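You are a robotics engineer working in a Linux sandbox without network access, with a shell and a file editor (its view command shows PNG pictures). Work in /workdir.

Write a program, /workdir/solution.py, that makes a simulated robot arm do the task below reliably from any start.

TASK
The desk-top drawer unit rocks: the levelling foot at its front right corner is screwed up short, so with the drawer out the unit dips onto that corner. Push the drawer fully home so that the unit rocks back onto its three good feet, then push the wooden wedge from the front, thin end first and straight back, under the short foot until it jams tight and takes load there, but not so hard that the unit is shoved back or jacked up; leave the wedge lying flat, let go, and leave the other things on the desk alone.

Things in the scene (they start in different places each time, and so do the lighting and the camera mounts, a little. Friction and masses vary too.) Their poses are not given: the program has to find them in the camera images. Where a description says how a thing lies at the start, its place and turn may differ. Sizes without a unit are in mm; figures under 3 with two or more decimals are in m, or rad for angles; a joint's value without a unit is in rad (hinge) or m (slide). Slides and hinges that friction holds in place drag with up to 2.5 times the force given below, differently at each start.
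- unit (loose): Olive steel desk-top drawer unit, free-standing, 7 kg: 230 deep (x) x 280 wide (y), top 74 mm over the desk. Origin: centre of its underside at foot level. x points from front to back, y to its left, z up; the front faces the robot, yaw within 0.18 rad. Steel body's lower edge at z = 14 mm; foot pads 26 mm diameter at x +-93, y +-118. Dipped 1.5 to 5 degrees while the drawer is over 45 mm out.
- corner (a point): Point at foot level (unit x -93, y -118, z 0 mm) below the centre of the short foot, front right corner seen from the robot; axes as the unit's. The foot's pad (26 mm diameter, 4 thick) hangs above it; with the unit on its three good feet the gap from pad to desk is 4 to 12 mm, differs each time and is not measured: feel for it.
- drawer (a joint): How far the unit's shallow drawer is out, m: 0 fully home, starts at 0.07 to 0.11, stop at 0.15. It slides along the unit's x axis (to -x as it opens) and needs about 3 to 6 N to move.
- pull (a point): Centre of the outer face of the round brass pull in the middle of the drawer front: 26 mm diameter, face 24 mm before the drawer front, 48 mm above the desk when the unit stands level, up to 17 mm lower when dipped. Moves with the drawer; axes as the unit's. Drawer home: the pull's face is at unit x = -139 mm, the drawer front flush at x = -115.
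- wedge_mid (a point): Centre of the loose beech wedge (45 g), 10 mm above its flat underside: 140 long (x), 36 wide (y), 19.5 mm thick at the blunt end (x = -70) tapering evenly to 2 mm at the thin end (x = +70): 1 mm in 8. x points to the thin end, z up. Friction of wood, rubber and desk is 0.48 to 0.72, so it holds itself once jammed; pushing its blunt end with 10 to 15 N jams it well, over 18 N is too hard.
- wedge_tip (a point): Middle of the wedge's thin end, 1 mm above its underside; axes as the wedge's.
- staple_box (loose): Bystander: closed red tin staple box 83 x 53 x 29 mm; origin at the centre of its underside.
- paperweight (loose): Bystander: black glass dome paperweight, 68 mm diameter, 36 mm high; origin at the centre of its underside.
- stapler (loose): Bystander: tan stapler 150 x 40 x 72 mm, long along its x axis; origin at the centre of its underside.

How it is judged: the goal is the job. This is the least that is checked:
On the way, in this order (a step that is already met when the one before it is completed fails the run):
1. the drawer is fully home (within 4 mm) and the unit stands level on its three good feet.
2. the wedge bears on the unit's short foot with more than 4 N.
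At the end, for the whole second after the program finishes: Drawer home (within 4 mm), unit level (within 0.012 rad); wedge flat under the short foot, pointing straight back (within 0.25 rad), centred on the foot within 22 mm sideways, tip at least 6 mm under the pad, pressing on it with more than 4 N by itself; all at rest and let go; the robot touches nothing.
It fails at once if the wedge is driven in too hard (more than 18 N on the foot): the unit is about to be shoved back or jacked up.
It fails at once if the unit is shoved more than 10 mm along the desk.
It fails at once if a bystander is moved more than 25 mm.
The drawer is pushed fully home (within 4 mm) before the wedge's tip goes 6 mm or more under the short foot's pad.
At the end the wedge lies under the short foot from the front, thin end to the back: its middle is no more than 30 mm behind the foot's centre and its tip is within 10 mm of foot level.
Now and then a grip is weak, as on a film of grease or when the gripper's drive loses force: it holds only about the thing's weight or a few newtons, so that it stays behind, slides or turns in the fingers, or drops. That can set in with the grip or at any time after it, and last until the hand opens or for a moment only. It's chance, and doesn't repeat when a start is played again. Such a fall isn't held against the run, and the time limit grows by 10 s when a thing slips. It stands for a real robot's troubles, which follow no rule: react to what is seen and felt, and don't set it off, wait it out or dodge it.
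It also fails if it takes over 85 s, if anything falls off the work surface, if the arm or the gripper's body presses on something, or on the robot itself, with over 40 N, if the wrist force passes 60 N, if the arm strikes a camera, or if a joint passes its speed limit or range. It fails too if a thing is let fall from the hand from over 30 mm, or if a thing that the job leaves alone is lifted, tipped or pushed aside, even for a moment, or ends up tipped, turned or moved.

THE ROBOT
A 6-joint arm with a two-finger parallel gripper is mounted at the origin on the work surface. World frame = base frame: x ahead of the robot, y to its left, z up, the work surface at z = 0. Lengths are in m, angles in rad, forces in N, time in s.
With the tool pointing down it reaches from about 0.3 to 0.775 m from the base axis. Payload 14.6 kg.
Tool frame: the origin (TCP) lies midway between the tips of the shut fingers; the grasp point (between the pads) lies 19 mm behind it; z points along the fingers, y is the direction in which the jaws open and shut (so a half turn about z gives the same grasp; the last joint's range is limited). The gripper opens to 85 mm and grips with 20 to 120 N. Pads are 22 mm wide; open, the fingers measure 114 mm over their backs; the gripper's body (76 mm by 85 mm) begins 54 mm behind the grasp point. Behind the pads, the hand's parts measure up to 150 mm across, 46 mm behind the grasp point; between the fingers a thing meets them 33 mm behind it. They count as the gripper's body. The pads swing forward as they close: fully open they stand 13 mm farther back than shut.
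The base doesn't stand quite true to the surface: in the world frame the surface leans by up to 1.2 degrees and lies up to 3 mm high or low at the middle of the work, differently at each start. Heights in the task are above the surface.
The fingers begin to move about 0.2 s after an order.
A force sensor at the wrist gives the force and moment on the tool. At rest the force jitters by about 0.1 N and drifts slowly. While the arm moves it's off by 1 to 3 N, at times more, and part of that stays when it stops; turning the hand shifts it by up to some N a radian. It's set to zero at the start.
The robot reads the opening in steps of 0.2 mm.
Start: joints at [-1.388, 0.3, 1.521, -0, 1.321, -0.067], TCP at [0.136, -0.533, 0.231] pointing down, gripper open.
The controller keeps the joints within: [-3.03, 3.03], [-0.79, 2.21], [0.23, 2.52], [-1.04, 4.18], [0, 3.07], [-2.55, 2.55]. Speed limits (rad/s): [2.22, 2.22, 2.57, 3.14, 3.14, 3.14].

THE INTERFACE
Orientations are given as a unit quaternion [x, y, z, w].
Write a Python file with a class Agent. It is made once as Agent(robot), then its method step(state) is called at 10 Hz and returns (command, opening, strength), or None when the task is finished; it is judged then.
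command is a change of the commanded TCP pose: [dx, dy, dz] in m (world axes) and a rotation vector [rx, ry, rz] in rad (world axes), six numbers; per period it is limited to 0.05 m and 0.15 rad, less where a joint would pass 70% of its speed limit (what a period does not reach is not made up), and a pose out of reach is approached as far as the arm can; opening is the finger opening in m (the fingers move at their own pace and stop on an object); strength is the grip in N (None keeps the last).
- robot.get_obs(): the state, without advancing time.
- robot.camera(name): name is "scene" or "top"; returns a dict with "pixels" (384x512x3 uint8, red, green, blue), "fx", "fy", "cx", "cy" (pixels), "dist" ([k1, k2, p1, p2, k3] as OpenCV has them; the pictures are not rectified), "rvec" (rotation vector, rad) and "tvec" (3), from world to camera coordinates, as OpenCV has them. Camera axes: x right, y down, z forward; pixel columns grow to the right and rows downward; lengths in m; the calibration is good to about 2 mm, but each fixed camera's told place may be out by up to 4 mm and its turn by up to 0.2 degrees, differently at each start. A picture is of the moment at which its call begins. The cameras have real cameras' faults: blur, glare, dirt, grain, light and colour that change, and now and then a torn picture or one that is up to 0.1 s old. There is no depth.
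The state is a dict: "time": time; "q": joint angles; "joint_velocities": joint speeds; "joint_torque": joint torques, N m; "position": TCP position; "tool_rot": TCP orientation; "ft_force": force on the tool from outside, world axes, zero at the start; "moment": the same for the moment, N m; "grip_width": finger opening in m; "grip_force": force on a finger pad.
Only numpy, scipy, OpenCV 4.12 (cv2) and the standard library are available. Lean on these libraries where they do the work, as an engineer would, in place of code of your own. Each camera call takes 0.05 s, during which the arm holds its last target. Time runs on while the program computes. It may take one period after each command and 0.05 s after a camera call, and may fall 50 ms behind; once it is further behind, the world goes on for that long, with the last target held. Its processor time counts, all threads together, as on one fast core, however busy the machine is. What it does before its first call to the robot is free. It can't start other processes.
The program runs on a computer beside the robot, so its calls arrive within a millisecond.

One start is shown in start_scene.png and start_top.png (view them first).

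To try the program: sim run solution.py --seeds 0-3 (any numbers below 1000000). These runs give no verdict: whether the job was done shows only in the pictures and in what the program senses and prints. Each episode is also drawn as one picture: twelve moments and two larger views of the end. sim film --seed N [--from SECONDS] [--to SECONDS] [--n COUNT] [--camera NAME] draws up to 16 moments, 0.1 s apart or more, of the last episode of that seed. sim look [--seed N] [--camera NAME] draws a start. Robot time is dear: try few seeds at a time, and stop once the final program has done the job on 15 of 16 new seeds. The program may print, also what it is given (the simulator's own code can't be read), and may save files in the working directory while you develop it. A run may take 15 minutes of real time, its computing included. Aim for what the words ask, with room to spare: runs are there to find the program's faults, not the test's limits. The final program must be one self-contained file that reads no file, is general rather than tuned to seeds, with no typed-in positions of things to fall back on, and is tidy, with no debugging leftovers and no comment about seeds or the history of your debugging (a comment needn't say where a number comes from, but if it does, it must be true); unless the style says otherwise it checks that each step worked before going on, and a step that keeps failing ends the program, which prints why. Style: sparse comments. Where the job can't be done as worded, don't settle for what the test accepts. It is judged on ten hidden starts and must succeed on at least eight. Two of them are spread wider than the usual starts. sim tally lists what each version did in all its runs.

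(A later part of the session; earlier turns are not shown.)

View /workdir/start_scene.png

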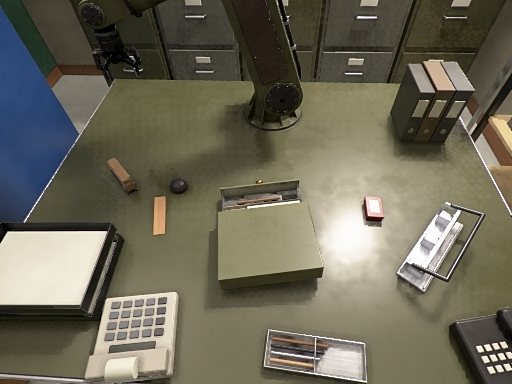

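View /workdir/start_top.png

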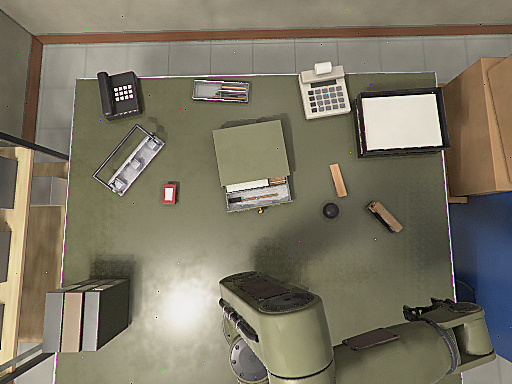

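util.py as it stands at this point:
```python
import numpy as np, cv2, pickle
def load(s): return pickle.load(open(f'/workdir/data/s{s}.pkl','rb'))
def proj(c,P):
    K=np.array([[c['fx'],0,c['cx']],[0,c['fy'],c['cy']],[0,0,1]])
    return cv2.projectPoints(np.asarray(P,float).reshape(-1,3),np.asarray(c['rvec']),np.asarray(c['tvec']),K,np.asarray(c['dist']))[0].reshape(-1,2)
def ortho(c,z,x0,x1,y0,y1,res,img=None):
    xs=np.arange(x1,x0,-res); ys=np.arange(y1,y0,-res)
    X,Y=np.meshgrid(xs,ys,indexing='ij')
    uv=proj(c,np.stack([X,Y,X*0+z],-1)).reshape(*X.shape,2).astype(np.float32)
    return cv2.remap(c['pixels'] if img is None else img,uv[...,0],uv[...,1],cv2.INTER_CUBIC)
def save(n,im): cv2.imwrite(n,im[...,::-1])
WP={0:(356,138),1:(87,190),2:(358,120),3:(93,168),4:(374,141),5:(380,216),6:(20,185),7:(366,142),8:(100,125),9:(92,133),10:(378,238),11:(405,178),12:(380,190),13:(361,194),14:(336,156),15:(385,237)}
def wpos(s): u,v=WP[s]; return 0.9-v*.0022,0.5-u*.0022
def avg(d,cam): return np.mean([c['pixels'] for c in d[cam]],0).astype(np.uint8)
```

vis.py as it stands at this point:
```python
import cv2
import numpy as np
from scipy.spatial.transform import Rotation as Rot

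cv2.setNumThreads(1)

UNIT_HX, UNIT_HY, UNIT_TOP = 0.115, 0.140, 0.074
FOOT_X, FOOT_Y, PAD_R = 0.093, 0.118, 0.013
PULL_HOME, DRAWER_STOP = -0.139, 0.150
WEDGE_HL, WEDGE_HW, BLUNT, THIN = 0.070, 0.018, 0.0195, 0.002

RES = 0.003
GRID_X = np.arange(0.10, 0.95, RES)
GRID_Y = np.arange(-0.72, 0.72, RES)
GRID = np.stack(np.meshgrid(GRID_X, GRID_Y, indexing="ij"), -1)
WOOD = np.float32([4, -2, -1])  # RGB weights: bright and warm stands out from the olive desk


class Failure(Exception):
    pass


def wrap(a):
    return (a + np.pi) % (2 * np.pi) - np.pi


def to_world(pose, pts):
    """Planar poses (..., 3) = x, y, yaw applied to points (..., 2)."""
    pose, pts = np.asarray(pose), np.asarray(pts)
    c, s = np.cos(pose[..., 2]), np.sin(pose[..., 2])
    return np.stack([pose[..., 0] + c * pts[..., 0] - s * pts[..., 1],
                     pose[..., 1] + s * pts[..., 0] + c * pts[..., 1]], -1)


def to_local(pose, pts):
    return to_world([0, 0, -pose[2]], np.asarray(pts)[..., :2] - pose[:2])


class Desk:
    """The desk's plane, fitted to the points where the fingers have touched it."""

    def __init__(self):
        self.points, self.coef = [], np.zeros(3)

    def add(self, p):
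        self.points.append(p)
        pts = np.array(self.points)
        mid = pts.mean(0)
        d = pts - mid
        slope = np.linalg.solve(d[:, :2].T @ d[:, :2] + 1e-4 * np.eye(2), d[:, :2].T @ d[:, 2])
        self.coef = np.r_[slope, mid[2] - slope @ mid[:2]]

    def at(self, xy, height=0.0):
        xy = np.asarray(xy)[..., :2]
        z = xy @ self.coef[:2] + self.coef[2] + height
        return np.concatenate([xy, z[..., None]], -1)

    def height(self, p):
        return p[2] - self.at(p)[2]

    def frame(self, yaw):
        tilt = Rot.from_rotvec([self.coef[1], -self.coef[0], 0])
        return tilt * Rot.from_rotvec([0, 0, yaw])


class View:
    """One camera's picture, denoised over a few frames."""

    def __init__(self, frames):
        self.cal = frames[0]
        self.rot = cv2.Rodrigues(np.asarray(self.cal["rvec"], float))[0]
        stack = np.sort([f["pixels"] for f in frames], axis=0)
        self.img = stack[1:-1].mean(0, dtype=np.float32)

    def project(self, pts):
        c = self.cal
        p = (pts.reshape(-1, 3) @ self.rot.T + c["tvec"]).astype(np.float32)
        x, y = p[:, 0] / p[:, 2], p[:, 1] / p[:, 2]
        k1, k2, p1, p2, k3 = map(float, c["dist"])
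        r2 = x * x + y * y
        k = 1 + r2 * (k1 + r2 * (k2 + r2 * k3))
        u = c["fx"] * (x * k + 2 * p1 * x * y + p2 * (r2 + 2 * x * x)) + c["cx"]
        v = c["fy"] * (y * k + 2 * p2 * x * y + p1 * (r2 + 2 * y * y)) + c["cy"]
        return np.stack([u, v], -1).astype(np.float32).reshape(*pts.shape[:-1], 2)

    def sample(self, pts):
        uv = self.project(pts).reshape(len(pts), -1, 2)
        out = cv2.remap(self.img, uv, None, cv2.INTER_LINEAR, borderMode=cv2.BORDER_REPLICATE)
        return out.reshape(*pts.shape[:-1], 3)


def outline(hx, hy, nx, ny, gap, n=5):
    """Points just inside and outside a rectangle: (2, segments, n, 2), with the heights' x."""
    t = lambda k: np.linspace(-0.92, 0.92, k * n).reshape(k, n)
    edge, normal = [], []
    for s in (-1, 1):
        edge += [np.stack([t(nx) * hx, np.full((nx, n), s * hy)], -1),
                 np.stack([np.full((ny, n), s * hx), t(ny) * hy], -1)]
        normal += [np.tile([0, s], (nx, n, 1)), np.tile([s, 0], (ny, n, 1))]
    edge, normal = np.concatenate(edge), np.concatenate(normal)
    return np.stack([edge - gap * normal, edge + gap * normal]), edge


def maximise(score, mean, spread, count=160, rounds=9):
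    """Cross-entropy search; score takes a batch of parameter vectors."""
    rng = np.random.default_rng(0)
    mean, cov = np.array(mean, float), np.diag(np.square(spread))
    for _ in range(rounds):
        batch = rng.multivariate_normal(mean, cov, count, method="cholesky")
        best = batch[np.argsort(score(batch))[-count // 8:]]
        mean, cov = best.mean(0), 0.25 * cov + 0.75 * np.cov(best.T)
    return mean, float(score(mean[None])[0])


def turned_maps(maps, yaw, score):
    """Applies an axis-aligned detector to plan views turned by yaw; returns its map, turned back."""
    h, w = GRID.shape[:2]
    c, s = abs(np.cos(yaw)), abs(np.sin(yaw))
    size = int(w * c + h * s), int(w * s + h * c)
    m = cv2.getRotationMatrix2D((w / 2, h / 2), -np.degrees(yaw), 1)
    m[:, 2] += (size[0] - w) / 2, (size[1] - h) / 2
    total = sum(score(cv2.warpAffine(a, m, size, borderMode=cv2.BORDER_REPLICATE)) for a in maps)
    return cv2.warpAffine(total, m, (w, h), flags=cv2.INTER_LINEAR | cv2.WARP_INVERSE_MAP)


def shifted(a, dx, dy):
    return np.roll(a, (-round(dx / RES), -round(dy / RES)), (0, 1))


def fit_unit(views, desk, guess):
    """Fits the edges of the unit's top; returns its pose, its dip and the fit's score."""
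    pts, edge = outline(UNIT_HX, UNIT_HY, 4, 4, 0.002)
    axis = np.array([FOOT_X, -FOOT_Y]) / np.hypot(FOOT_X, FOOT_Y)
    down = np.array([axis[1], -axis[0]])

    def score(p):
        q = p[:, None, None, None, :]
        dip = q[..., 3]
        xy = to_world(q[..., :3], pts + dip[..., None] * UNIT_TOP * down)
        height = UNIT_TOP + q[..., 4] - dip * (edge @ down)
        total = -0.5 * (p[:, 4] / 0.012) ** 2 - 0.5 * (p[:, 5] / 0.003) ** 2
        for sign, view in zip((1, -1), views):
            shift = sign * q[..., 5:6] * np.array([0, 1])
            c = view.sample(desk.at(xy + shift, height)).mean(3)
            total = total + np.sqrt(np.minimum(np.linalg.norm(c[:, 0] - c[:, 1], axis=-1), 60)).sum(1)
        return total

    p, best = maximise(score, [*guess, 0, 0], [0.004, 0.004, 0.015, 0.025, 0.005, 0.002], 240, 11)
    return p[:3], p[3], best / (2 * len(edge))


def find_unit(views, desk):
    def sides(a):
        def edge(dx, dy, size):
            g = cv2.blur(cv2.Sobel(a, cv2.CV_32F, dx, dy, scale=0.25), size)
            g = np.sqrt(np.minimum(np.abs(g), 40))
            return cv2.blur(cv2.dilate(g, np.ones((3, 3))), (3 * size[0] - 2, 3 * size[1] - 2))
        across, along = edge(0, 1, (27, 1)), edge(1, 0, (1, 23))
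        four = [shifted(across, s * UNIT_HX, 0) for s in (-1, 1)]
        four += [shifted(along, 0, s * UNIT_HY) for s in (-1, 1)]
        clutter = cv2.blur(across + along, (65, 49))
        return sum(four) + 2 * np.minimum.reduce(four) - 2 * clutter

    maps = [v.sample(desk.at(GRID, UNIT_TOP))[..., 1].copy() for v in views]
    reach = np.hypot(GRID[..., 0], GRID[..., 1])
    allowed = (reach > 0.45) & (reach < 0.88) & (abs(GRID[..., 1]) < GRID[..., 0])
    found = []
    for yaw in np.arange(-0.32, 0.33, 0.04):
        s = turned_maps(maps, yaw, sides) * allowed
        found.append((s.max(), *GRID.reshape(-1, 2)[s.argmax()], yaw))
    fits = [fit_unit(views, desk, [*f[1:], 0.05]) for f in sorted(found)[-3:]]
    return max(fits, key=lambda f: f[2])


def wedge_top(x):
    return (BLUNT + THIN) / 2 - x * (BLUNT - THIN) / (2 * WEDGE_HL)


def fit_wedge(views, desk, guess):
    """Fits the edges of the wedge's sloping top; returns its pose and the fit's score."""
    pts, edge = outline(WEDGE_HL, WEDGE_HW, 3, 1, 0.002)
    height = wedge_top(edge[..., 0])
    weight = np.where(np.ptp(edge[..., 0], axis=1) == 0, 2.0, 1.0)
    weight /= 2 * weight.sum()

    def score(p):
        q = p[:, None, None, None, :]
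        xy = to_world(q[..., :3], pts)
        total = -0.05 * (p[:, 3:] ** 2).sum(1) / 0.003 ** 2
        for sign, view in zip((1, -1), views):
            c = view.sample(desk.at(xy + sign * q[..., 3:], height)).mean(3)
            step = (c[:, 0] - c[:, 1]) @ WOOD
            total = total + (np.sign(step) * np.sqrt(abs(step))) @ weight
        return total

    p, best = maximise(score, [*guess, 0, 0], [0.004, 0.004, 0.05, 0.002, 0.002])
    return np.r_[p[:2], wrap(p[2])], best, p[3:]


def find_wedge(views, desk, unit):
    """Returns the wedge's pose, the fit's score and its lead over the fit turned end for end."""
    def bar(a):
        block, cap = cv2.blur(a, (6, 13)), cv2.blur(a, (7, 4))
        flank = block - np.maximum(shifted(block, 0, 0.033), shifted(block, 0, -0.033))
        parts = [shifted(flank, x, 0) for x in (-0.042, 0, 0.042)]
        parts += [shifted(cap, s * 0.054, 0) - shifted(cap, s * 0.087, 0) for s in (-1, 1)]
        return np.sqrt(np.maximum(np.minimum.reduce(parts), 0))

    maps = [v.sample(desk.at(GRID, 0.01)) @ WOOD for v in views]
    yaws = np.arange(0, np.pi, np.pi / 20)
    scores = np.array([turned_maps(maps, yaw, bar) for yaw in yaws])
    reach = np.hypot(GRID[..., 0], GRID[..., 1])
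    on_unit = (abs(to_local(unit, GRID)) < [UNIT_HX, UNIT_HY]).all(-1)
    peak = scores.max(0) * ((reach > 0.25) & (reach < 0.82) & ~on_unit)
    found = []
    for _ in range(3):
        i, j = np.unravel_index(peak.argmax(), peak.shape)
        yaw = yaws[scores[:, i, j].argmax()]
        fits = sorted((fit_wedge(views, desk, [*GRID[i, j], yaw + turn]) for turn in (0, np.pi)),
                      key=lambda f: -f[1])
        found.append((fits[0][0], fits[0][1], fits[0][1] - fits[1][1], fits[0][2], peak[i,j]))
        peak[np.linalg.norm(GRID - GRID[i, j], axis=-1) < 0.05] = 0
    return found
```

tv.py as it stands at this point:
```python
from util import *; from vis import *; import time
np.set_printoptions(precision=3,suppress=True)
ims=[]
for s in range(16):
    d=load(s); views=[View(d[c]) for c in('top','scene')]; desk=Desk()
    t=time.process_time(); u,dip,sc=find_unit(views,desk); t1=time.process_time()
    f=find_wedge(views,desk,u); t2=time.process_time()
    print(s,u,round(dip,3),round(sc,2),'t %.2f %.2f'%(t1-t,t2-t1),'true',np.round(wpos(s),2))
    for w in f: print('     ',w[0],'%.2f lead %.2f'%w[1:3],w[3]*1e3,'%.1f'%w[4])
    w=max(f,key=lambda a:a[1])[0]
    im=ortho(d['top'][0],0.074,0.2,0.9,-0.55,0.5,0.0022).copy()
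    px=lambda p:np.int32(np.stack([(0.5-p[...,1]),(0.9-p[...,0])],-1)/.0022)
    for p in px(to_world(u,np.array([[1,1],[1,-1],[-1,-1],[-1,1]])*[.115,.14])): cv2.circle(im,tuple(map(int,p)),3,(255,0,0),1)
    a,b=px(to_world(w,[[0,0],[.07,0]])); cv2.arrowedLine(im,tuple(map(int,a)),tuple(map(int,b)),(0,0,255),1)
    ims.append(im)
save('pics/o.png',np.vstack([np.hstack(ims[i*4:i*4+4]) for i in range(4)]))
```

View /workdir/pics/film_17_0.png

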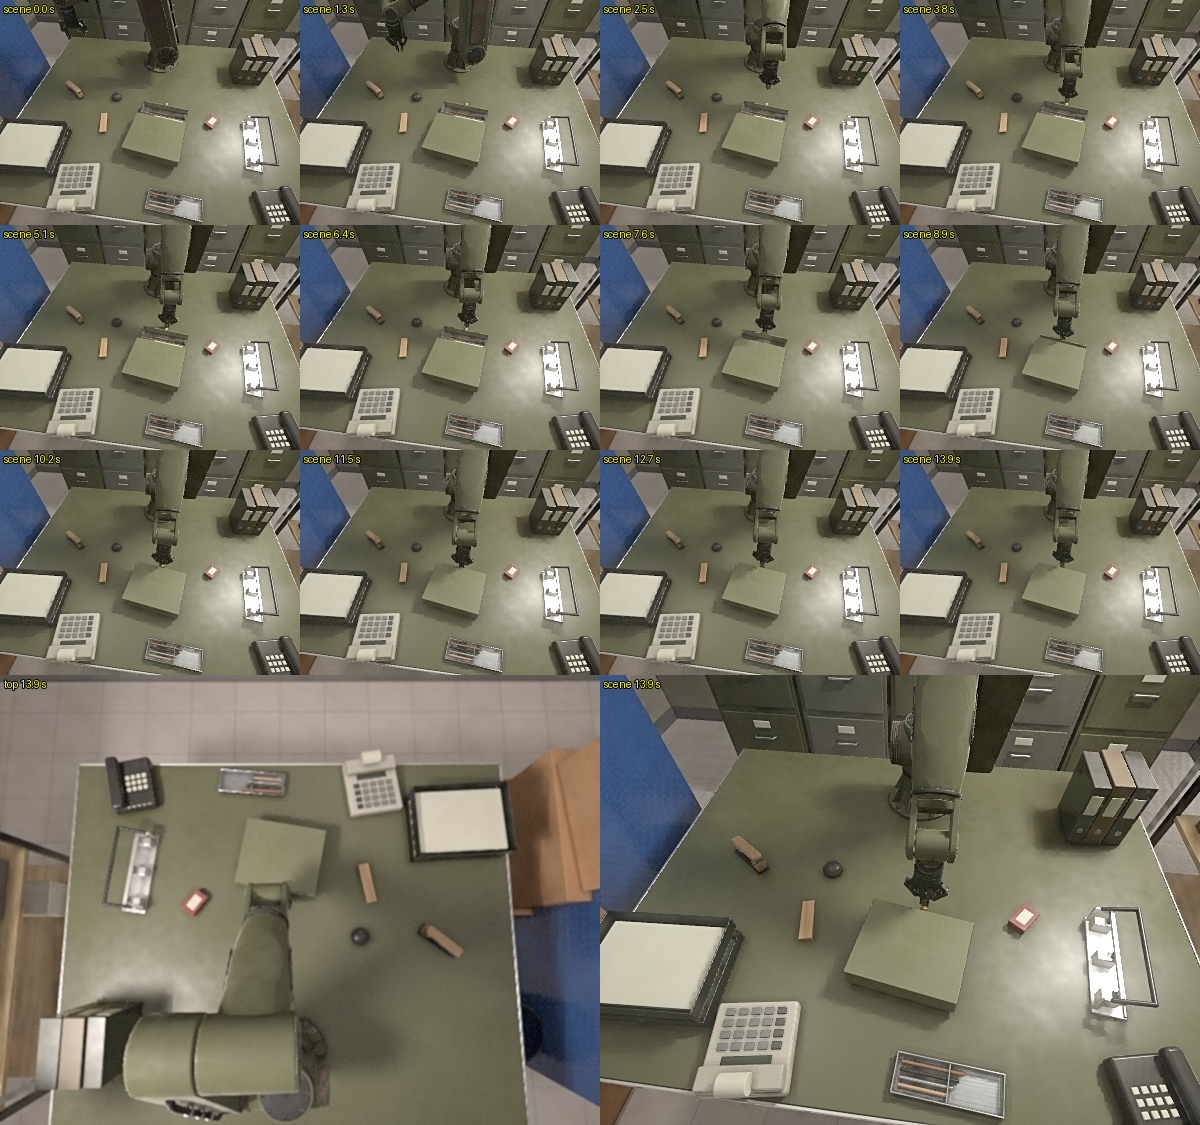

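```bash
cd /workdir; python3 - <<'E'
s=open('vis.py').read()
a=s.index('def fit_wedge'); 
s=s[:a]+'''def fit_wedge(views, desk, unit, guess):
    """Fits an evenly coloured sloping top with sharp edges; returns its pose and the fit's score."""
    pts, edge = outline(WEDGE_HL, WEDGE_HW, 3, 1, 0.002)
    core = edge * [0.92, 0.6]
    pts = np.concatenate([pts, core[None]])
    height = wedge_top(edge[..., 0])
    ends = np.ptp(edge[..., 0], axis=1) == 0
    rim = desk.at(to_world(guess, edge), height)
    weights = [(1 + ends) * ~v.hidden(rim, unit).any(1) + 1e-6 for v in views]

    def score(p):
        q = p[:, None, None, None, :]
        xy = to_world(q[..., :3], pts)
        total = 0
        for sign, view, w in zip((1, -1), views, weights):
            inner, outer, body = view.sample(desk.at(xy + sign * q[..., 3:], height)).mean(3).swapaxes(0, 1)
            wood = np.average(body, 1, w)[:, None]
            step = np.linalg.norm(inner - outer, axis=-1)
            contrast = np.linalg.norm(wood - outer, axis=-1)
            uneven = np.linalg.norm(wood - body, axis=-1)
            total = total + (np.sqrt(np.minimum(step, contrast)) - 0.12 * uneven) @ w
        return total / np.sum(weights) - 0.04 * (p[:, 3:] ** 2).sum(1) / 0.003 ** 2

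    p, best = maximise(score, [*guess, 0, 0], [0.004, 0.004, 0.05, 0.002, 0.002])
    return np.r_[p[:2], wrap(p[2])], best


def find_wedge(views, desk, unit):
    """Returns the most wedge-like things in reach as (pose, score), the best first."""
    def bar(a):
        block, cap = cv2.blur(a, (6, 13)), cv2.blur(a, (7, 4))
        flank = block - np.maximum(shifted(block, 0, 0.033), shifted(block, 0, -0.033))
        parts = [shifted(flank, x, 0) for x in (-0.042, 0, 0.042)]
        parts += [shifted(cap, s * 0.054, 0) - shifted(cap, s * 0.087, 0) for s in (-1, 1)]
        return np.sqrt(np.maximum(np.minimum.reduce(parts), 0))

    maps = [v.sample(desk.at(GRID, 0.01)) @ WOOD for v in views]
    yaws = np.arange(0, np.pi, np.pi / 20)
    scores = np.array([turned_maps(maps, yaw, bar) for yaw in yaws])
    reach = np.hypot(GRID[..., 0], GRID[..., 1])
    peak = scores.max(0) * ((reach > 0.25) & (reach < 0.82) & ~covers(unit, GRID, UNIT_HX, UNIT_HY))
    found = []
    for _ in range(3):
        i, j = np.unravel_index(peak.argmax(), peak.shape)
        yaw = yaws[scores[:, i, j].argmax()]
        fits = [fit_wedge(views, desk, unit, [*GRID[i, j], yaw + turn]) for turn in (0, np.pi)]
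        found.append((*max(fits, key=lambda f: f[1]), abs(fits[0][1]-fits[1][1]), peak[i,j]))
        peak[np.linalg.norm(GRID - GRID[i, j], axis=-1) < 0.05] = 0
    return sorted(found, key=lambda f: -f[1])


def free_space(views, desk, unit, wedge):
    """Plan map of the distance to the unit or to anything else dark or reddish but the wedge."""
    evidence = 0
    for view in views:
        img = cv2.GaussianBlur(view.sample(desk.at(GRID, 0.02)), None, 1.0)
        ratio = np.log((img + 8) / (cv2.medianBlur(img.astype(np.uint8), 55) + 8.0))
        odd = np.maximum(-ratio.mean(-1) / 0.45, (ratio[..., 0] - ratio[..., 1]) / 0.12)
        evidence = evidence + np.clip(odd, 0, 2.2)
    things = (evidence > 2) & ~covers(wedge, GRID, WEDGE_HL + 0.014, WEDGE_HW + 0.013)
    things = cv2.morphologyEx(things.astype(np.uint8), cv2.MORPH_OPEN, np.ones((2, 2)))
    things |= covers(unit, GRID, UNIT_HX, UNIT_HY)
    return cv2.distanceTransform(1 - things, cv2.DIST_L2, 5) * RES
'''
s=s.replace('''class Desk:''','''def covers(pose, pts, hx, hy):
    return (abs(to_local(pose, pts)) < [hx, hy]).all(-1)


class Desk:''')
s=s.replace('''    def sample(self''','''    def hidden(self, pts, unit):
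        ray = -self.rot.T @ self.cal["tvec"] - pts
        rise = (UNIT_TOP - pts[..., 2:]) / ray[..., 2:]
        return covers(unit, pts + rise * ray, UNIT_HX + 0.008, UNIT_HY + 0.008)

    def sample(self''')
open('vis.py','w').write(s)
E
cat > tv.py <<'E'
from util import *; from vis import *; import time
np.set_printoptions(precision=3,suppress=True)
ims=[]
for s in range(16):
    d=load(s); views=[View(d[c]) for c in('top','scene')]; desk=Desk()
    u,dip,sc=find_unit(views,desk)
    f=find_wedge(views,desk,u)
    print(s,*['| %s %.2f lead %.2f pk %.0f'%w for w in f[:2]])
    w=f[0][0]
    fs=free_space(views,desk,u,w)
    im=views[0].sample(desk.at(GRID,.02)).astype(np.uint8); im[(fs>0)&(fs<.004)]=(255,0,255)
    ims.append(im[::-1,::-1])
save('pics/o.png',np.vstack([np.hstack(ims[i*4:i*4+4]) for i in range(4)]))
E
OMP_NUM_THREADS=1 python3 tv.py
```

View /workdir/pics/o.png

```text
0 | [ 0.589 -0.281 -2.923] 11.56 lead 5.84 pk 31 | [ 0.38  -0.55  -2.221] 4.21 lead 0.31 pk 12
1 | [0.481 0.305 2.551] 9.99 lead 2.03 pk 22 | [ 0.479  0.004 -1.402] 5.18 lead 0.24 pk 12
2 | [ 0.634 -0.282  1.232] 12.66 lead 4.25 pk 30 | [ 0.416 -0.551 -2.285] 4.66 lead 0.34 pk 14
3 | [ 0.529  0.295 -0.604] 12.11 lead 2.42 pk 23 | [ 0.398 -0.566 -2.726] 5.66 lead 1.09 pk 20
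4 | [ 0.59  -0.319 -0.043] 8.43 lead 1.95 pk 26 | [ 0.4  -0.54 -2.21] 3.85 lead 0.73 pk 13
5 | [ 0.429 -0.336 -1.284] 10.86 lead 6.46 pk 28 | [ 0.368 -0.563  0.956] 3.63 lead 0.10 pk 14
6 | [ 0.497  0.458 -0.609] 10.80 lead 2.81 pk 26 | [ 0.422 -0.503 -2.492] 3.18 lead 1.81 pk 15
7 | [ 0.583 -0.302  2.616] 10.22 lead 4.71 pk 29 | [ 0.415 -0.524 -2.95 ] 4.70 lead 0.35 pk 18
8 | [0.55  0.031 1.664] 14.44 lead 0.32 pk 8 | [0.625 0.277 3.023] 10.22 lead 5.36 pk 31
9 | [ 0.602  0.293 -2.982] 10.00 lead 3.73 pk 20 | [ 0.381 -0.486  0.953] 4.49 lead 0.19 pk 13
10 | [ 0.378 -0.326  1.37 ] 8.37 lead 3.31 pk 27 | [ 0.506  0.017 -1.701] 3.95 lead 2.81 pk 9
11 | [ 0.506 -0.39  -2.775] 7.00 lead 2.03 pk 22 | [0.499 0.054 1.512] 4.75 lead 0.56 pk 8
12 | [ 0.483 -0.334 -0.136] 10.70 lead 2.60 pk 28 | [ 0.473  0.026 -1.71 ] 6.00 lead 0.66 pk 12
13 | [ 0.472 -0.292 -0.553] 10.71 lead 3.79 pk 29 | [ 0.464 -0.578  1.119] 3.80 lead 0.24 pk 12
14 | [ 0.554 -0.239  2.929] 8.99 lead 3.76 pk 28 | [ 0.376 -0.564 -2.37 ] 3.95 lead 1.28 pk 14
15 | [ 0.382 -0.344 -1.606] 9.85 lead 7.90 pk 26 | [ 0.471  0.023 -1.733] 5.84 lead 0.50 pk 11
```

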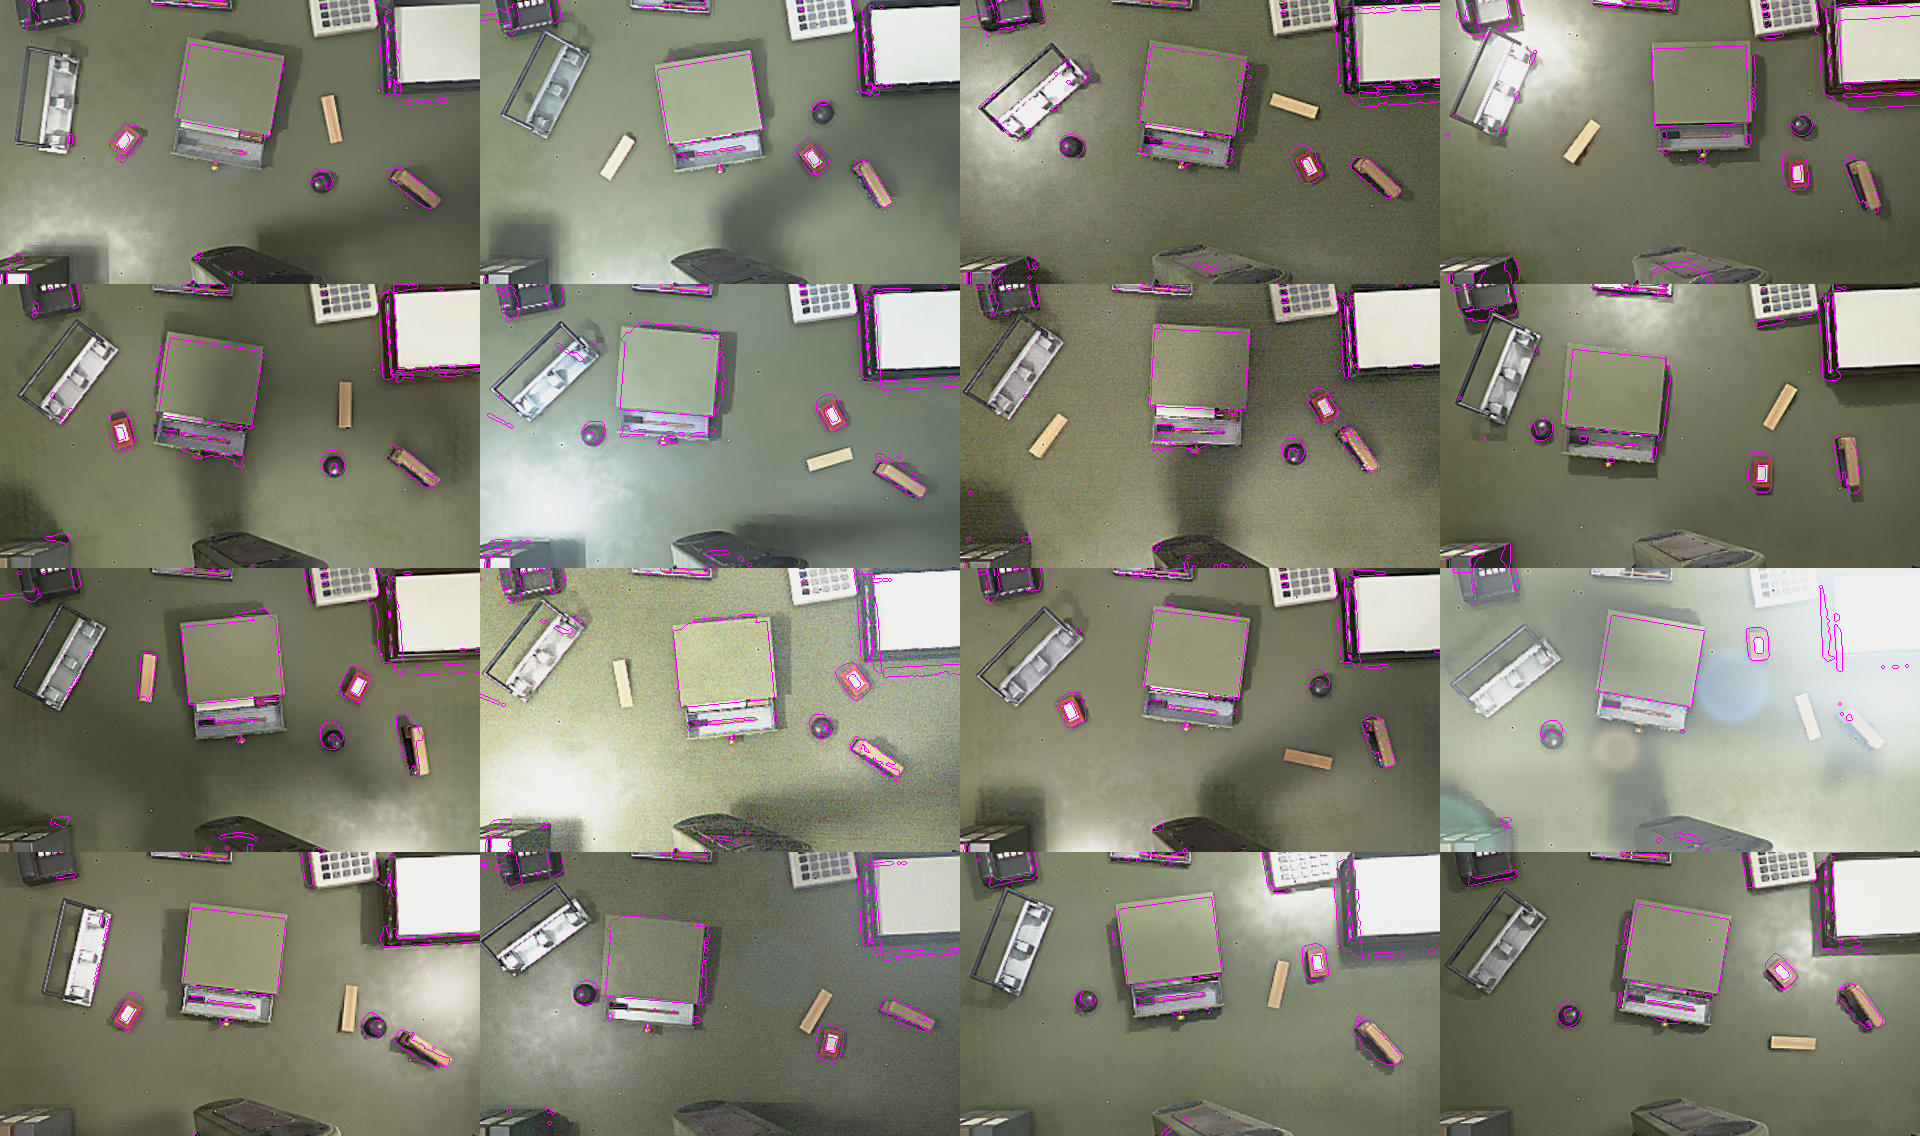

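```bash
cd /workdir; python3 - <<'E'
s=open('vis.py').read()
s='"""Shuts the drawer of a rocking unit, then jams a wedge under the unit\'s short foot."""\n'+s
s=s.replace('''def find_wedge(views, desk, unit):
    """Returns the most wedge-like things in reach as (pose, score), the best first."""''','''def find_wedge(views, desk, unit, ignore):
    """Returns the most wedge-like things in reach as (pose, score), the best first."""''')
s=s.replace("& ~covers(unit, GRID, UNIT_HX, UNIT_HY))\n    found","& ~ignore)\n    found")
s=s.replace("        found.append((*max(fits, key=lambda f: f[1]), abs(fits[0][1]-fits[1][1]), peak[i,j]))\n",
"        pose, score = max(fits, key=lambda f: f[1])\n        found.append((pose, score + 0.2 * peak[i, j]))\n")
s=s.replace('''def free_space(views, desk, unit, wedge):
    """Plan map of the distance to the unit or to anything else dark or reddish but the wedge."""''','''def free_space(views, desk, unit, wedge, ignore):
    """Plan map of the distance to the unit or to anything but the wedge that is unlike the desk."""''')
s=s.replace('''        odd = np.maximum(-ratio.mean(-1) / 0.45, (ratio[..., 0] - ratio[..., 1]) / 0.12)
        evidence = evidence + np.clip(odd, 0, 2.2)
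    things = (evidence > 2) & ''','''        light, red = ratio.mean(-1), ratio[..., 0] - ratio[..., 1]
        odd = np.maximum.reduce([-light / 0.38, np.minimum(light / 0.3, 1.5), red / 0.12])
        evidence = evidence + np.minimum(odd, 2.2)
    things = (evidence > 2) & ~ignore & ''')
s=s.replace('''  "Points just''','''  "Points just''').replace('''"""Points just inside and outside a rectangle: (2, segments, n, 2), with the heights' x."""''','''"""Points just inside and outside a rectangle (2, segments, n, 2), and those on its edge."""''')
s=s.replace('''
RES = 0.003''','''
PAD_HALF = 0.011
PULL_HEIGHT = 0.024  # of the fingertips while the pads push the pull
PUSH_HEIGHT, PUSH_OPENING = 0.005, 0.014
GRASP_HEIGHT, GRIP = 0.002, 40
LOW_CARRY, HIGH_CARRY, TRAVEL = 0.022, 0.095, 0.11
LAY_X = -0.198  # unit x of the wedge's middle when laid down, its tip just short of the front
JAM_FORCE = 13.0
DOWN = Rot.from_rotvec([np.pi, 0, 0])

RES = 0.003''')
s+='''

def clearance(free, xy):
    i = np.clip(np.rint((xy[..., 0] - GRID_X[0]) / RES).astype(int), 0, len(GRID_X) - 1)
    j = np.clip(np.rint((xy[..., 1] - GRID_Y[0]) / RES).astype(int), 0, len(GRID_Y) - 1)
    return free[i, j]


def plan_grasp(free, wedge):
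    """Grasp place along the wedge and jaw opening: near its centre of mass, clear of neighbours."""
    options = []
    for opening in (0.062, 0.056, 0.050):
        for x in (-0.022, -0.032, -0.012, -0.042, -0.052, -0.002):
            backs = [[x + dx, s * (opening / 2 + 0.015)] for dx in (-PAD_HALF, 0, PAD_HALF) for s in (-1, 1)]
            options.append((min(clearance(free, to_world(wedge, backs)).min(), 0.015), x, opening))
    return max(options, key=lambda o: o[0])[1:]


def plan_carry(free, start, goal, body):
    """Path of the hand (x, y, yaw) that keeps the body points off things, and whether it does so."""
    t = np.linspace(0, 1, 40)[:, None]
    best = None
    for dx in np.arange(-0.24, 0.13, 0.04):
        for dy in np.arange(-0.2, 0.21, 0.05):
            for turn in (0.15, 0.5, 0.85):
                via = (start + goal) / 2 + [dx, dy, (turn - 0.5) * (goal[2] - start[2])]
                path = (1 - t) ** 2 * start + 2 * t * (1 - t) * via + t ** 2 * goal
                if np.hypot(*path[:, :2].T).min() < min(0.31, np.hypot(*goal[:2]), np.hypot(*start[:2])):
                    continue
                gap = clearance(free, to_world(path[:, None], body)).min(1)
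                crowding = np.maximum(0.04 - gap, 0)
                cost = np.linalg.norm(np.diff(path[:, :2], axis=0), axis=1).sum() + 10 * crowding.sum()
                if best is None or cost < best[0]:
                    best = cost, path, not crowding.any()
    return best[1:]


def wrist_angle(xy, yaw):
    """The last joint's angle, near enough, with the tool pointing down."""
    return np.arctan2(xy[1], xy[0]) + np.pi / 2 - 0.07 - yaw


def finger_setback(opening):
    """How far the fingertips stand behind the TCP."""
    return 0.0572 - np.sqrt(0.0575 ** 2 - (opening / 2 - 0.0055) ** 2)


class Agent:
    def __init__(self, robot):
        self.robot, self.desk = robot, Desk()
        self.opening = 0.0
        self.decoys = None
        self.job = self.run()

    def step(self, state):
        self.state = state
        try:
            return next(self.job), self.opening, GRIP
        except StopIteration:
            return None
        except Failure as why:
            print("Gave up:", why)
            return None

    # Motion: generators that yield one command per period.

    @property
    def position(self):
        return np.array(self.state["position"])

    @property
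    def force(self):
        return np.array(self.state["ft_force"])

    def command(self, p, yaw=None):
        self.yaw = self.yaw if yaw is None else yaw
        rot = self.desk.frame(self.yaw) * DOWN
        change = np.r_[p - self.target, (rot * self.rot.inv()).as_rotvec()]
        self.target, self.rot = np.array(p), rot
        return change

    def hold(self, periods):
        for _ in range(periods):
            yield np.zeros(6)

    def settle(self):
        """Waits for rest, then makes up whatever the controller's limits have cut from the commands."""
        for _ in range(8):
            yield np.zeros(6)
            if np.abs(self.state["joint_velocities"]).max() < 0.01:
                break
        goal = self.target
        if np.linalg.norm(goal - self.position) > 0.0015 or self.turn_error() > 0.01:
            yield from self.hold(2)
            self.target, self.rot = self.position, Rot.from_quat(self.state["tool_rot"])
            yield from self.move(goal)
            yield from self.hold(3)

    def turn_error(self):
        return (self.rot * Rot.from_quat(self.state["tool_rot"]).inv()).magnitude()

    def follow(self, path, speed=0.4):
        """Runs through rows of x, y, z, yaw with ramped speed."""
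        path = np.vstack([np.r_[self.target, self.yaw], path])
        d = np.diff(path, axis=0)
        swing = np.diff(np.arctan2(path[:, 1], path[:, 0]))
        span = np.maximum.reduce([np.linalg.norm(d[:, :3], axis=1) / speed, abs(swing) / 1.1,
                                  abs(d[:, 3]) / 1.35, abs(d[:, 3] - swing) / 1.9])
        clock = np.r_[0, np.cumsum(span + 1e-9)]
        rate = np.convolve(np.ones(int(np.ceil(clock[-1] / 0.1))), np.ones(4 if clock[-1] > 0.35 else 3))
        for t in np.cumsum(rate) / rate.sum() * clock[-1]:
            row = [np.interp(t, clock, column) for column in path.T]
            yield self.command(np.array(row[:3]), row[3])

    def move(self, p, speed=0.2):
        yield from self.follow([np.r_[p, self.yaw]], speed)

    def rise(self, height):
        if self.desk.height(self.target) < height - 0.002:
            yield from self.move(self.desk.at(self.target, height), 0.25)

    def travel(self, p, yaw):
        """Goes over the top of everything, in an arc about the base."""
        yield from self.rise(TRAVEL)
        ends = [[np.hypot(q[0], q[1]), np.arctan2(q[1], q[0]), q[2], a]
                for q, a in ((self.target, self.yaw), (p, yaw))]
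        r, azimuth, z, yaws = np.linspace(*ends, 20).T
        yield from self.follow(np.c_[r * np.cos(azimuth), r * np.sin(azimuth), z, yaws])

    def hand_yaw(self, xy, yaw):
        """Of the half turns of yaw that the wrist can reach at xy, the nearest."""
        options = [a for a in yaw + np.pi * np.arange(-3, 4) if abs(wrist_angle(xy, a)) < 2.35]
        return min(options, key=lambda a: abs(a - self.yaw))

    def descend(self, xy, height):
        """Lowers through what should be free space."""
        start = self.force
        for command in self.move(self.desk.at(xy, height), 0.15):
            yield command
            if (self.force - start)[2] > 12:
                yield from self.rise(TRAVEL)
                raise Failure("the hand met something on the way down")
        yield from self.settle()

    def feel_down(self, floor, step=0.001):
        """Lowers until something is felt; returns the TCP position there, or None if at floor height."""
        start = self.force
        while (self.force - start)[2] < 3:
            if self.desk.height(self.target) <= floor:
                return None
            yield self.command(self.target - [0, 0, step])
        return self.position

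    def touch_desk(self, xy, margin):
        yield from self.descend(xy, margin)
        contact = yield from self.feel_down(-margin - 0.003)
        if contact is None:
            raise Failure("felt no desk where it should be")
        self.desk.add(contact)

    def set_jaws(self, opening):
        self.opening = opening
        yield from self.hold(3)
        for _ in range(15):
            before = self.state["grip_width"]
            yield from self.hold(1)
            if abs(self.state["grip_width"] - before) < 0.0005:
                break

    def on_unit(self, x, y, height):
        return self.desk.at(to_world(self.unit, [x, y]), height)

    def push_axis(self):
        return self.desk.frame(self.unit[2]).apply([1, 0, 0])

    def pad_x(self):
        """Unit x of the pads' leading edge."""
        return to_local(self.unit, self.position)[0] + PAD_HALF

    # Seeing.

    def look(self):
        frames = [[self.robot.camera(name) for name in ("top", "scene")] for _ in range(4)]
        self.views = [View(f) for f in zip(*frames)]

    def look_from_aside(self):
        yield from self.travel(self.home, self.hand_yaw(self.home, self.yaw))
        yield from self.hold(1)
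        self.look()

    def locate_wedge(self, drawer_out):
        ignore = covers(self.unit, GRID, UNIT_HX, UNIT_HY)
        if drawer_out:
            ignore |= covers(np.r_[to_world(self.unit, [-0.19, 0]), self.unit[2]], GRID, 0.09, UNIT_HY)
        known = np.zeros_like(ignore)
        for pose in self.decoys or []:
            known |= covers(pose, GRID, 0.04, 0.015)
        found = find_wedge(self.views, self.desk, self.unit, ignore | known)
        wedge, score = found[0]
        if score < 6:
            raise Failure("cannot see the wedge")
        if self.decoys is None:
            self.decoys = [pose for pose, _ in found[1:] if np.linalg.norm(pose[:2] - wedge[:2]) > 0.06]
        return wedge, free_space(self.views, self.desk, self.unit, wedge, ignore)

    # The job.

    def run(self):
        self.home = self.target = self.position
        self.rot = Rot.from_quat(self.state["tool_rot"])
        self.yaw = (self.rot * DOWN).as_euler("zyx")[0]
        self.look()
        self.unit, _, score = find_unit(self.views, self.desk)
        if score < 3:
            raise Failure("cannot see the drawer unit")
        yield from self.shut_drawer()
        for x in (-0.17, -0.26):
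            yield from self.move(self.on_unit(x, -FOOT_Y, 0.012), 0.3)
            yield from self.touch_desk(self.target, 0.005)
            yield from self.rise(0.008)
        wedge, free = self.locate_wedge(drawer_out=True)
        for _ in range(4):
            laid = yield from self.fetch_wedge(wedge, free)
            yield from self.look_from_aside()
            if laid and self.wedge_in_line():
                break
            wedge, free = self.locate_wedge(drawer_out=False)
        else:
            raise Failure("could not lay the wedge in front of the foot")
        yield from self.jam_wedge()

    def shut_drawer(self):
        start = self.on_unit(PULL_HOME - DRAWER_STOP, 0, TRAVEL)
        yield from self.travel(start, self.hand_yaw(start, self.unit[2]))
        yield from self.touch_desk(start, 0.014)
        yield from self.rise(PULL_HEIGHT)
        yield from self.settle()
        axis, zero, drag = self.push_axis(), self.force, []
        while True:
            x, load = self.pad_x(), (zero - self.force) @ axis
            if load > (np.median(drag[-12:]) + 7 if len(drag) > 3 else 24) or x > PULL_HOME + 0.012:
                break
            if x > PULL_HOME - 0.055:
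                drag.append(load)
            yield self.command(self.target + axis * (0.004 if x < PULL_HOME - 0.017 else 0.0007))
        yield from self.hold(2)
        miss = self.pad_x() - PULL_HOME
        yield from self.move(self.target - 0.025 * axis)
        if abs(miss) > 0.011:
            raise Failure(f"the drawer did not stop where it is home ({1000 * miss:+.0f} mm)")
        self.unit[:2] += miss * axis[:2]

    def confirm_blunt_end(self, wedge):
        """Feels the wedge's thickness; returns its pose, turned end for end if that was wrong."""
        for _ in range(2):
            spot = to_world(wedge, [-0.045, 0])
            yield from self.descend(spot, 0.026)
            contact = yield from self.feel_down(0.011)
            yield from self.rise(0.032)
            if contact is not None:
                return wedge
            wedge = wedge + [0, 0, np.pi]
            yield from self.move(self.desk.at(to_world(wedge, [-0.045, 0]), 0.032))
        return None

    def choose_yaws(self, wedge):
        """Hand yaws for picking and laying that need the least turning within the wrist's range."""
        lay_xy = to_world(self.unit, [LAY_X, -FOOT_Y])
        options = [(abs(pick - self.yaw) + abs(lay - pick), pick, lay)
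                   for k in range(-3, 4) for m in (-2, 0, 2)
                   for pick, lay in [(wedge[2] + k * np.pi, self.unit[2] + (k + m) * np.pi)]
                   if max(abs(wrist_angle(wedge, pick)), abs(wrist_angle(lay_xy, lay))) < 2.3]
        return min(options)[1:]

    def holding(self):
        return abs(self.state["grip_width"] - 2 * WEDGE_HW) < 0.004

    def grasp(self, wedge, grasp_x, opening):
        self.opening = opening
        yield from self.move(self.desk.at(to_world(wedge, [grasp_x, 0]), 0.032))
        yield from self.set_jaws(opening)
        setback = finger_setback(opening)
        yield from self.descend(self.target, 0.017)
        contact = yield from self.feel_down(-setback - 0.006, 0.0012)
        if contact is None or self.desk.height(contact) + setback > 0.005:
            return False
        self.desk.add(contact + [0, 0, finger_setback(self.state["grip_width"])])
        yield from self.move(self.desk.at(self.target, GRASP_HEIGHT - finger_setback(2 * WEDGE_HW)))
        yield from self.set_jaws(0.0)
        yield from self.hold(1)
        return self.holding()

    def fetch_wedge(self, wedge, free):
        """Picks the wedge up and lays it in front of the short foot; returns whether it got there."""
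        self.opening = 0.0
        spot = self.desk.at(to_world(wedge, [-0.045, 0]), TRAVEL)
        yield from self.travel(spot, self.choose_yaws(wedge)[0])
        wedge = yield from self.confirm_blunt_end(wedge)
        if wedge is None:
            return False
        pick_yaw, lay_yaw = self.choose_yaws(wedge)
        if abs(pick_yaw - self.yaw) > 1:
            yield from self.travel(self.desk.at(self.target, TRAVEL), pick_yaw)
            yield from self.descend(self.target, 0.032)
        grasp_x, opening = plan_grasp(free, wedge)
        arrived = (yield from self.grasp(wedge, grasp_x, opening))
        if arrived:
            arrived = yield from self.carry(wedge, free, grasp_x, lay_yaw)
        yield from self.set_jaws(opening)
        return arrived

    def carry(self, wedge, free, grasp_x, lay_yaw):
        ahead = np.cos(self.yaw - wedge[2])
        body = [[ahead * (x - grasp_x), 0] for x in np.linspace(-0.058, 0.058, 6)] + [[0, 0.02], [0, -0.02]]
        goal = to_world(self.unit, [LAY_X + grasp_x - 0.03, -FOOT_Y])
        path, clear = plan_carry(free, np.r_[self.target[:2], self.yaw], np.r_[goal, lay_yaw], body)
        height = LOW_CARRY if clear else HIGH_CARRY
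        lay = to_world(self.unit, [LAY_X + grasp_x, -FOOT_Y])
        yield from self.move(self.desk.at(self.target, height), 0.15)
        for command in self.follow(np.c_[self.desk.at(path, height), path[:, 2]], 0.3):
            yield command
        if not self.holding():
            return False
        yield from self.move(self.desk.at(lay, 0.008), 0.15)
        yield from self.settle()
        yield from self.feel_down(GRASP_HEIGHT - finger_setback(2 * WEDGE_HW), 0.0007)
        return self.holding()

    def wedge_in_line(self):
        """Checks, in one pair of pictures, that the wedge lies straight in front of the short foot."""
        unit = fit_unit(self.views, self.desk, [*self.unit, 0])[0]
        wedge, score = fit_wedge(self.views, self.desk, unit, np.r_[to_world(unit, [LAY_X, -FOOT_Y]), unit[2]])
        self.lay_error = to_local(unit, wedge) - [LAY_X, -FOOT_Y]
        return score > 4 and (abs(self.lay_error) < [0.015, 0.009]).all() and abs(wrap(wedge[2] - unit[2])) < 0.08

    def jam_wedge(self):
        self.opening = PUSH_OPENING
        start = self.on_unit(LAY_X + self.lay_error[0] - WEDGE_HL - PAD_HALF - 0.012, -FOOT_Y, TRAVEL)
        yield from self.travel(start, self.hand_yaw(start, self.unit[2]))
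        yield from self.descend(start, PUSH_HEIGHT)
        yield from self.hold(1)
        axis, zero = self.push_axis(), self.force
        tight = 0
        while tight < 4:
            depth = self.pad_x() + 2 * WEDGE_HL + FOOT_X + PAD_R  # of the tip under the pad
            felt = self.force - zero
            load = -felt @ axis
            if depth > 0.1:
                break
            if load > 2.5:
                step = np.clip((JAM_FORCE + 0.5 - load) * 0.00006, -0.0002, 0.0004)
            else:
                step = 0.002 if depth < 0.006 else 0.0007
            tight += load > JAM_FORCE - 0.7
            yield self.command(self.target + step * axis + [0, 0, 0.00002 * felt[2] * (load > 2.5)])
        yield from self.move(self.target - 0.012 * axis, 0.02)
        yield from self.rise(TRAVEL)
        if tight < 4 or depth < 0.006:
            raise Failure(f"the wedge did not jam under the foot (tip {1000 * depth:.0f} mm in)")
        print(f"Wedge jammed with {load:.1f} N, its tip {1000 * depth:.0f} mm under the pad.")
'''
open('solution.py','w').write(s)
E
cat > dev.py <<'E'
import pickle, zlib
exec(open('/workdir/solution.py').read())
np.set_printoptions(precision=4,suppress=True,linewidth=150)
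Base=Agent
def traced(name):
    f=globals()[name]
    def g(*a,**k):
        r=f(*a,**k)
        print('  ',name, r[1] if name=='plan_carry' else r); return r
    globals()[name]=g
for n in('find_unit','find_wedge','plan_grasp','plan_carry'): traced(n)
class Agent(Base):
    def __init__(s,r):
        s.log=[]; s.looks=[]; s.last=None; super().__init__(r)
    def look(s):
        super().look(); s.looks.append((s.views,s.desk.coef.copy(),getattr(s,'unit',np.zeros(3)).copy()))
    def wedge_in_line(s):
        r=super().wedge_in_line()
        u=fit_unit(s.views,s.desk,[*s.unit,0]); w=fit_wedge(s.views,s.desk,u[0],np.r_[to_world(u[0],[LAY_X,-FOOT_Y]),u[0][2]])
        print('   in_line',r,s.lay_error*1e3,'unit',u,'own',s.unit,'dyaw %.3f score %.1f'%(w[0][2]-u[0][2],w[1]))
        print('   desk',s.desk.coef,[round(s.desk.height(p)*1e3,2) for p in s.desk.points]); return r
    def step(s,st):
        c=super().step(st)
        g=s.job; names=[]
        while g is not None and getattr(g,'gi_frame',None): names.append(g.gi_code.co_name); g=g.gi_yieldfrom
        tag='/'.join(names[1:])
        s.log.append((tag,st,s.target.copy(),s.unit.copy(),s.desk.coef.copy()))
        top='/'.join(n for n in names[1:3] if n in('shut_drawer','fetch_wedge','grasp','carry','confirm_blunt_end','look_from_aside','jam_wedge'))
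        if top!=s.last: s.tl=getattr(s,'tl','')+' %s@%.1f'%(top.split('/')[-1],st['time']); s.last=top
        if c is None:
            print('  ',s.tl); k=zlib.crc32(np.asarray(s.views[0].cal['tvec']).tobytes())
            pickle.dump((s.log,[([(v.cal,v.img.astype(np.uint8)) for v in a],b,c_) for a,b,c_ in s.looks]),open('/workdir/data/log_%d.pkl'%k,'wb')); print('   log',k)
        return c
E
cat > show.py <<'E'
import sys,pickle,numpy as np
np.set_printoptions(suppress=True,linewidth=200)
log,_=pickle.load(open(f'data/log_{sys.argv[1]}.pkl','rb')); a,b=map(float,sys.argv[2:4])
for tag,st,tg,u,d in log:
    if a<=st['time']<=b:
        p=st['position']; c,s=np.cos(u[2]),np.sin(u[2]); R=np.array([[c,s,0],[-s,c,0],[0,0,1]])
        l=R@(p-[u[0],u[1],0]); l[2]=p[2]-d@[p[0],p[1],1]
        print('%.1f'%st['time'],np.round(l*1e3,2),np.round(R@(tg-p)*1e3,1),np.round(R@st['ft_force'],1),'w %.1f g %.0f'%(st['grip_width']*1e3,st['grip_force']),tag)
E
sim run dev.py --seeds 0
```

```text
seed 0: ran (54.08 s, 0.88 s of it while the program computed)
  peaks (forces smoothed over 0.04 s; joint_speed as a share of its limit): {'wrist_N': 19.5, 'joint_speed': 0.41}
  printed:
       find_unit (array([ 0.6787,  0.0284, -0.1779]), np.float64(0.08948556413978546), 7.345988543467422)
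       find_wedge [(array([ 0.5891, -0.2809, -2.9215]), np.float32(17.640934)), (array([ 0.3791, -0.5514, -2.2185]), np.float32(6.68579)), (array([ 0.3418, -0.5504,  1.0129]), np.float32(4.709858))]
       plan_grasp (-0.022, 0.062)
       plan_carry True
       in_line True [-3.5542 -0.2075] unit (array([ 0.6767,  0.0292, -0.1789]), np.float64(0.031356619279166296), 6.9841650063112475) own [ 0.6772  0.0287 -0.1779] dyaw -0.007 score 10.8
       desk [-0.0002  0.0107  0.003 ] [np.float64(-0.0), np.float64(0.01), np.float64(-0.01), np.float64(-0.01)]
    Wedge jammed with 13.0 N, its tip 78 mm under the pad.
        shut_drawer@0.0 @11.5 fetch_wedge@15.5 confirm_blunt_end@17.8 grasp@20.2 carry@24.4 fetch_wedge@29.0 look_from_aside@29.5 jam_wedge@33.1 @52.8
       log 1314838268
seed 0 drawn, picture: /workdir/pics/film_18_0.png
1 run
```

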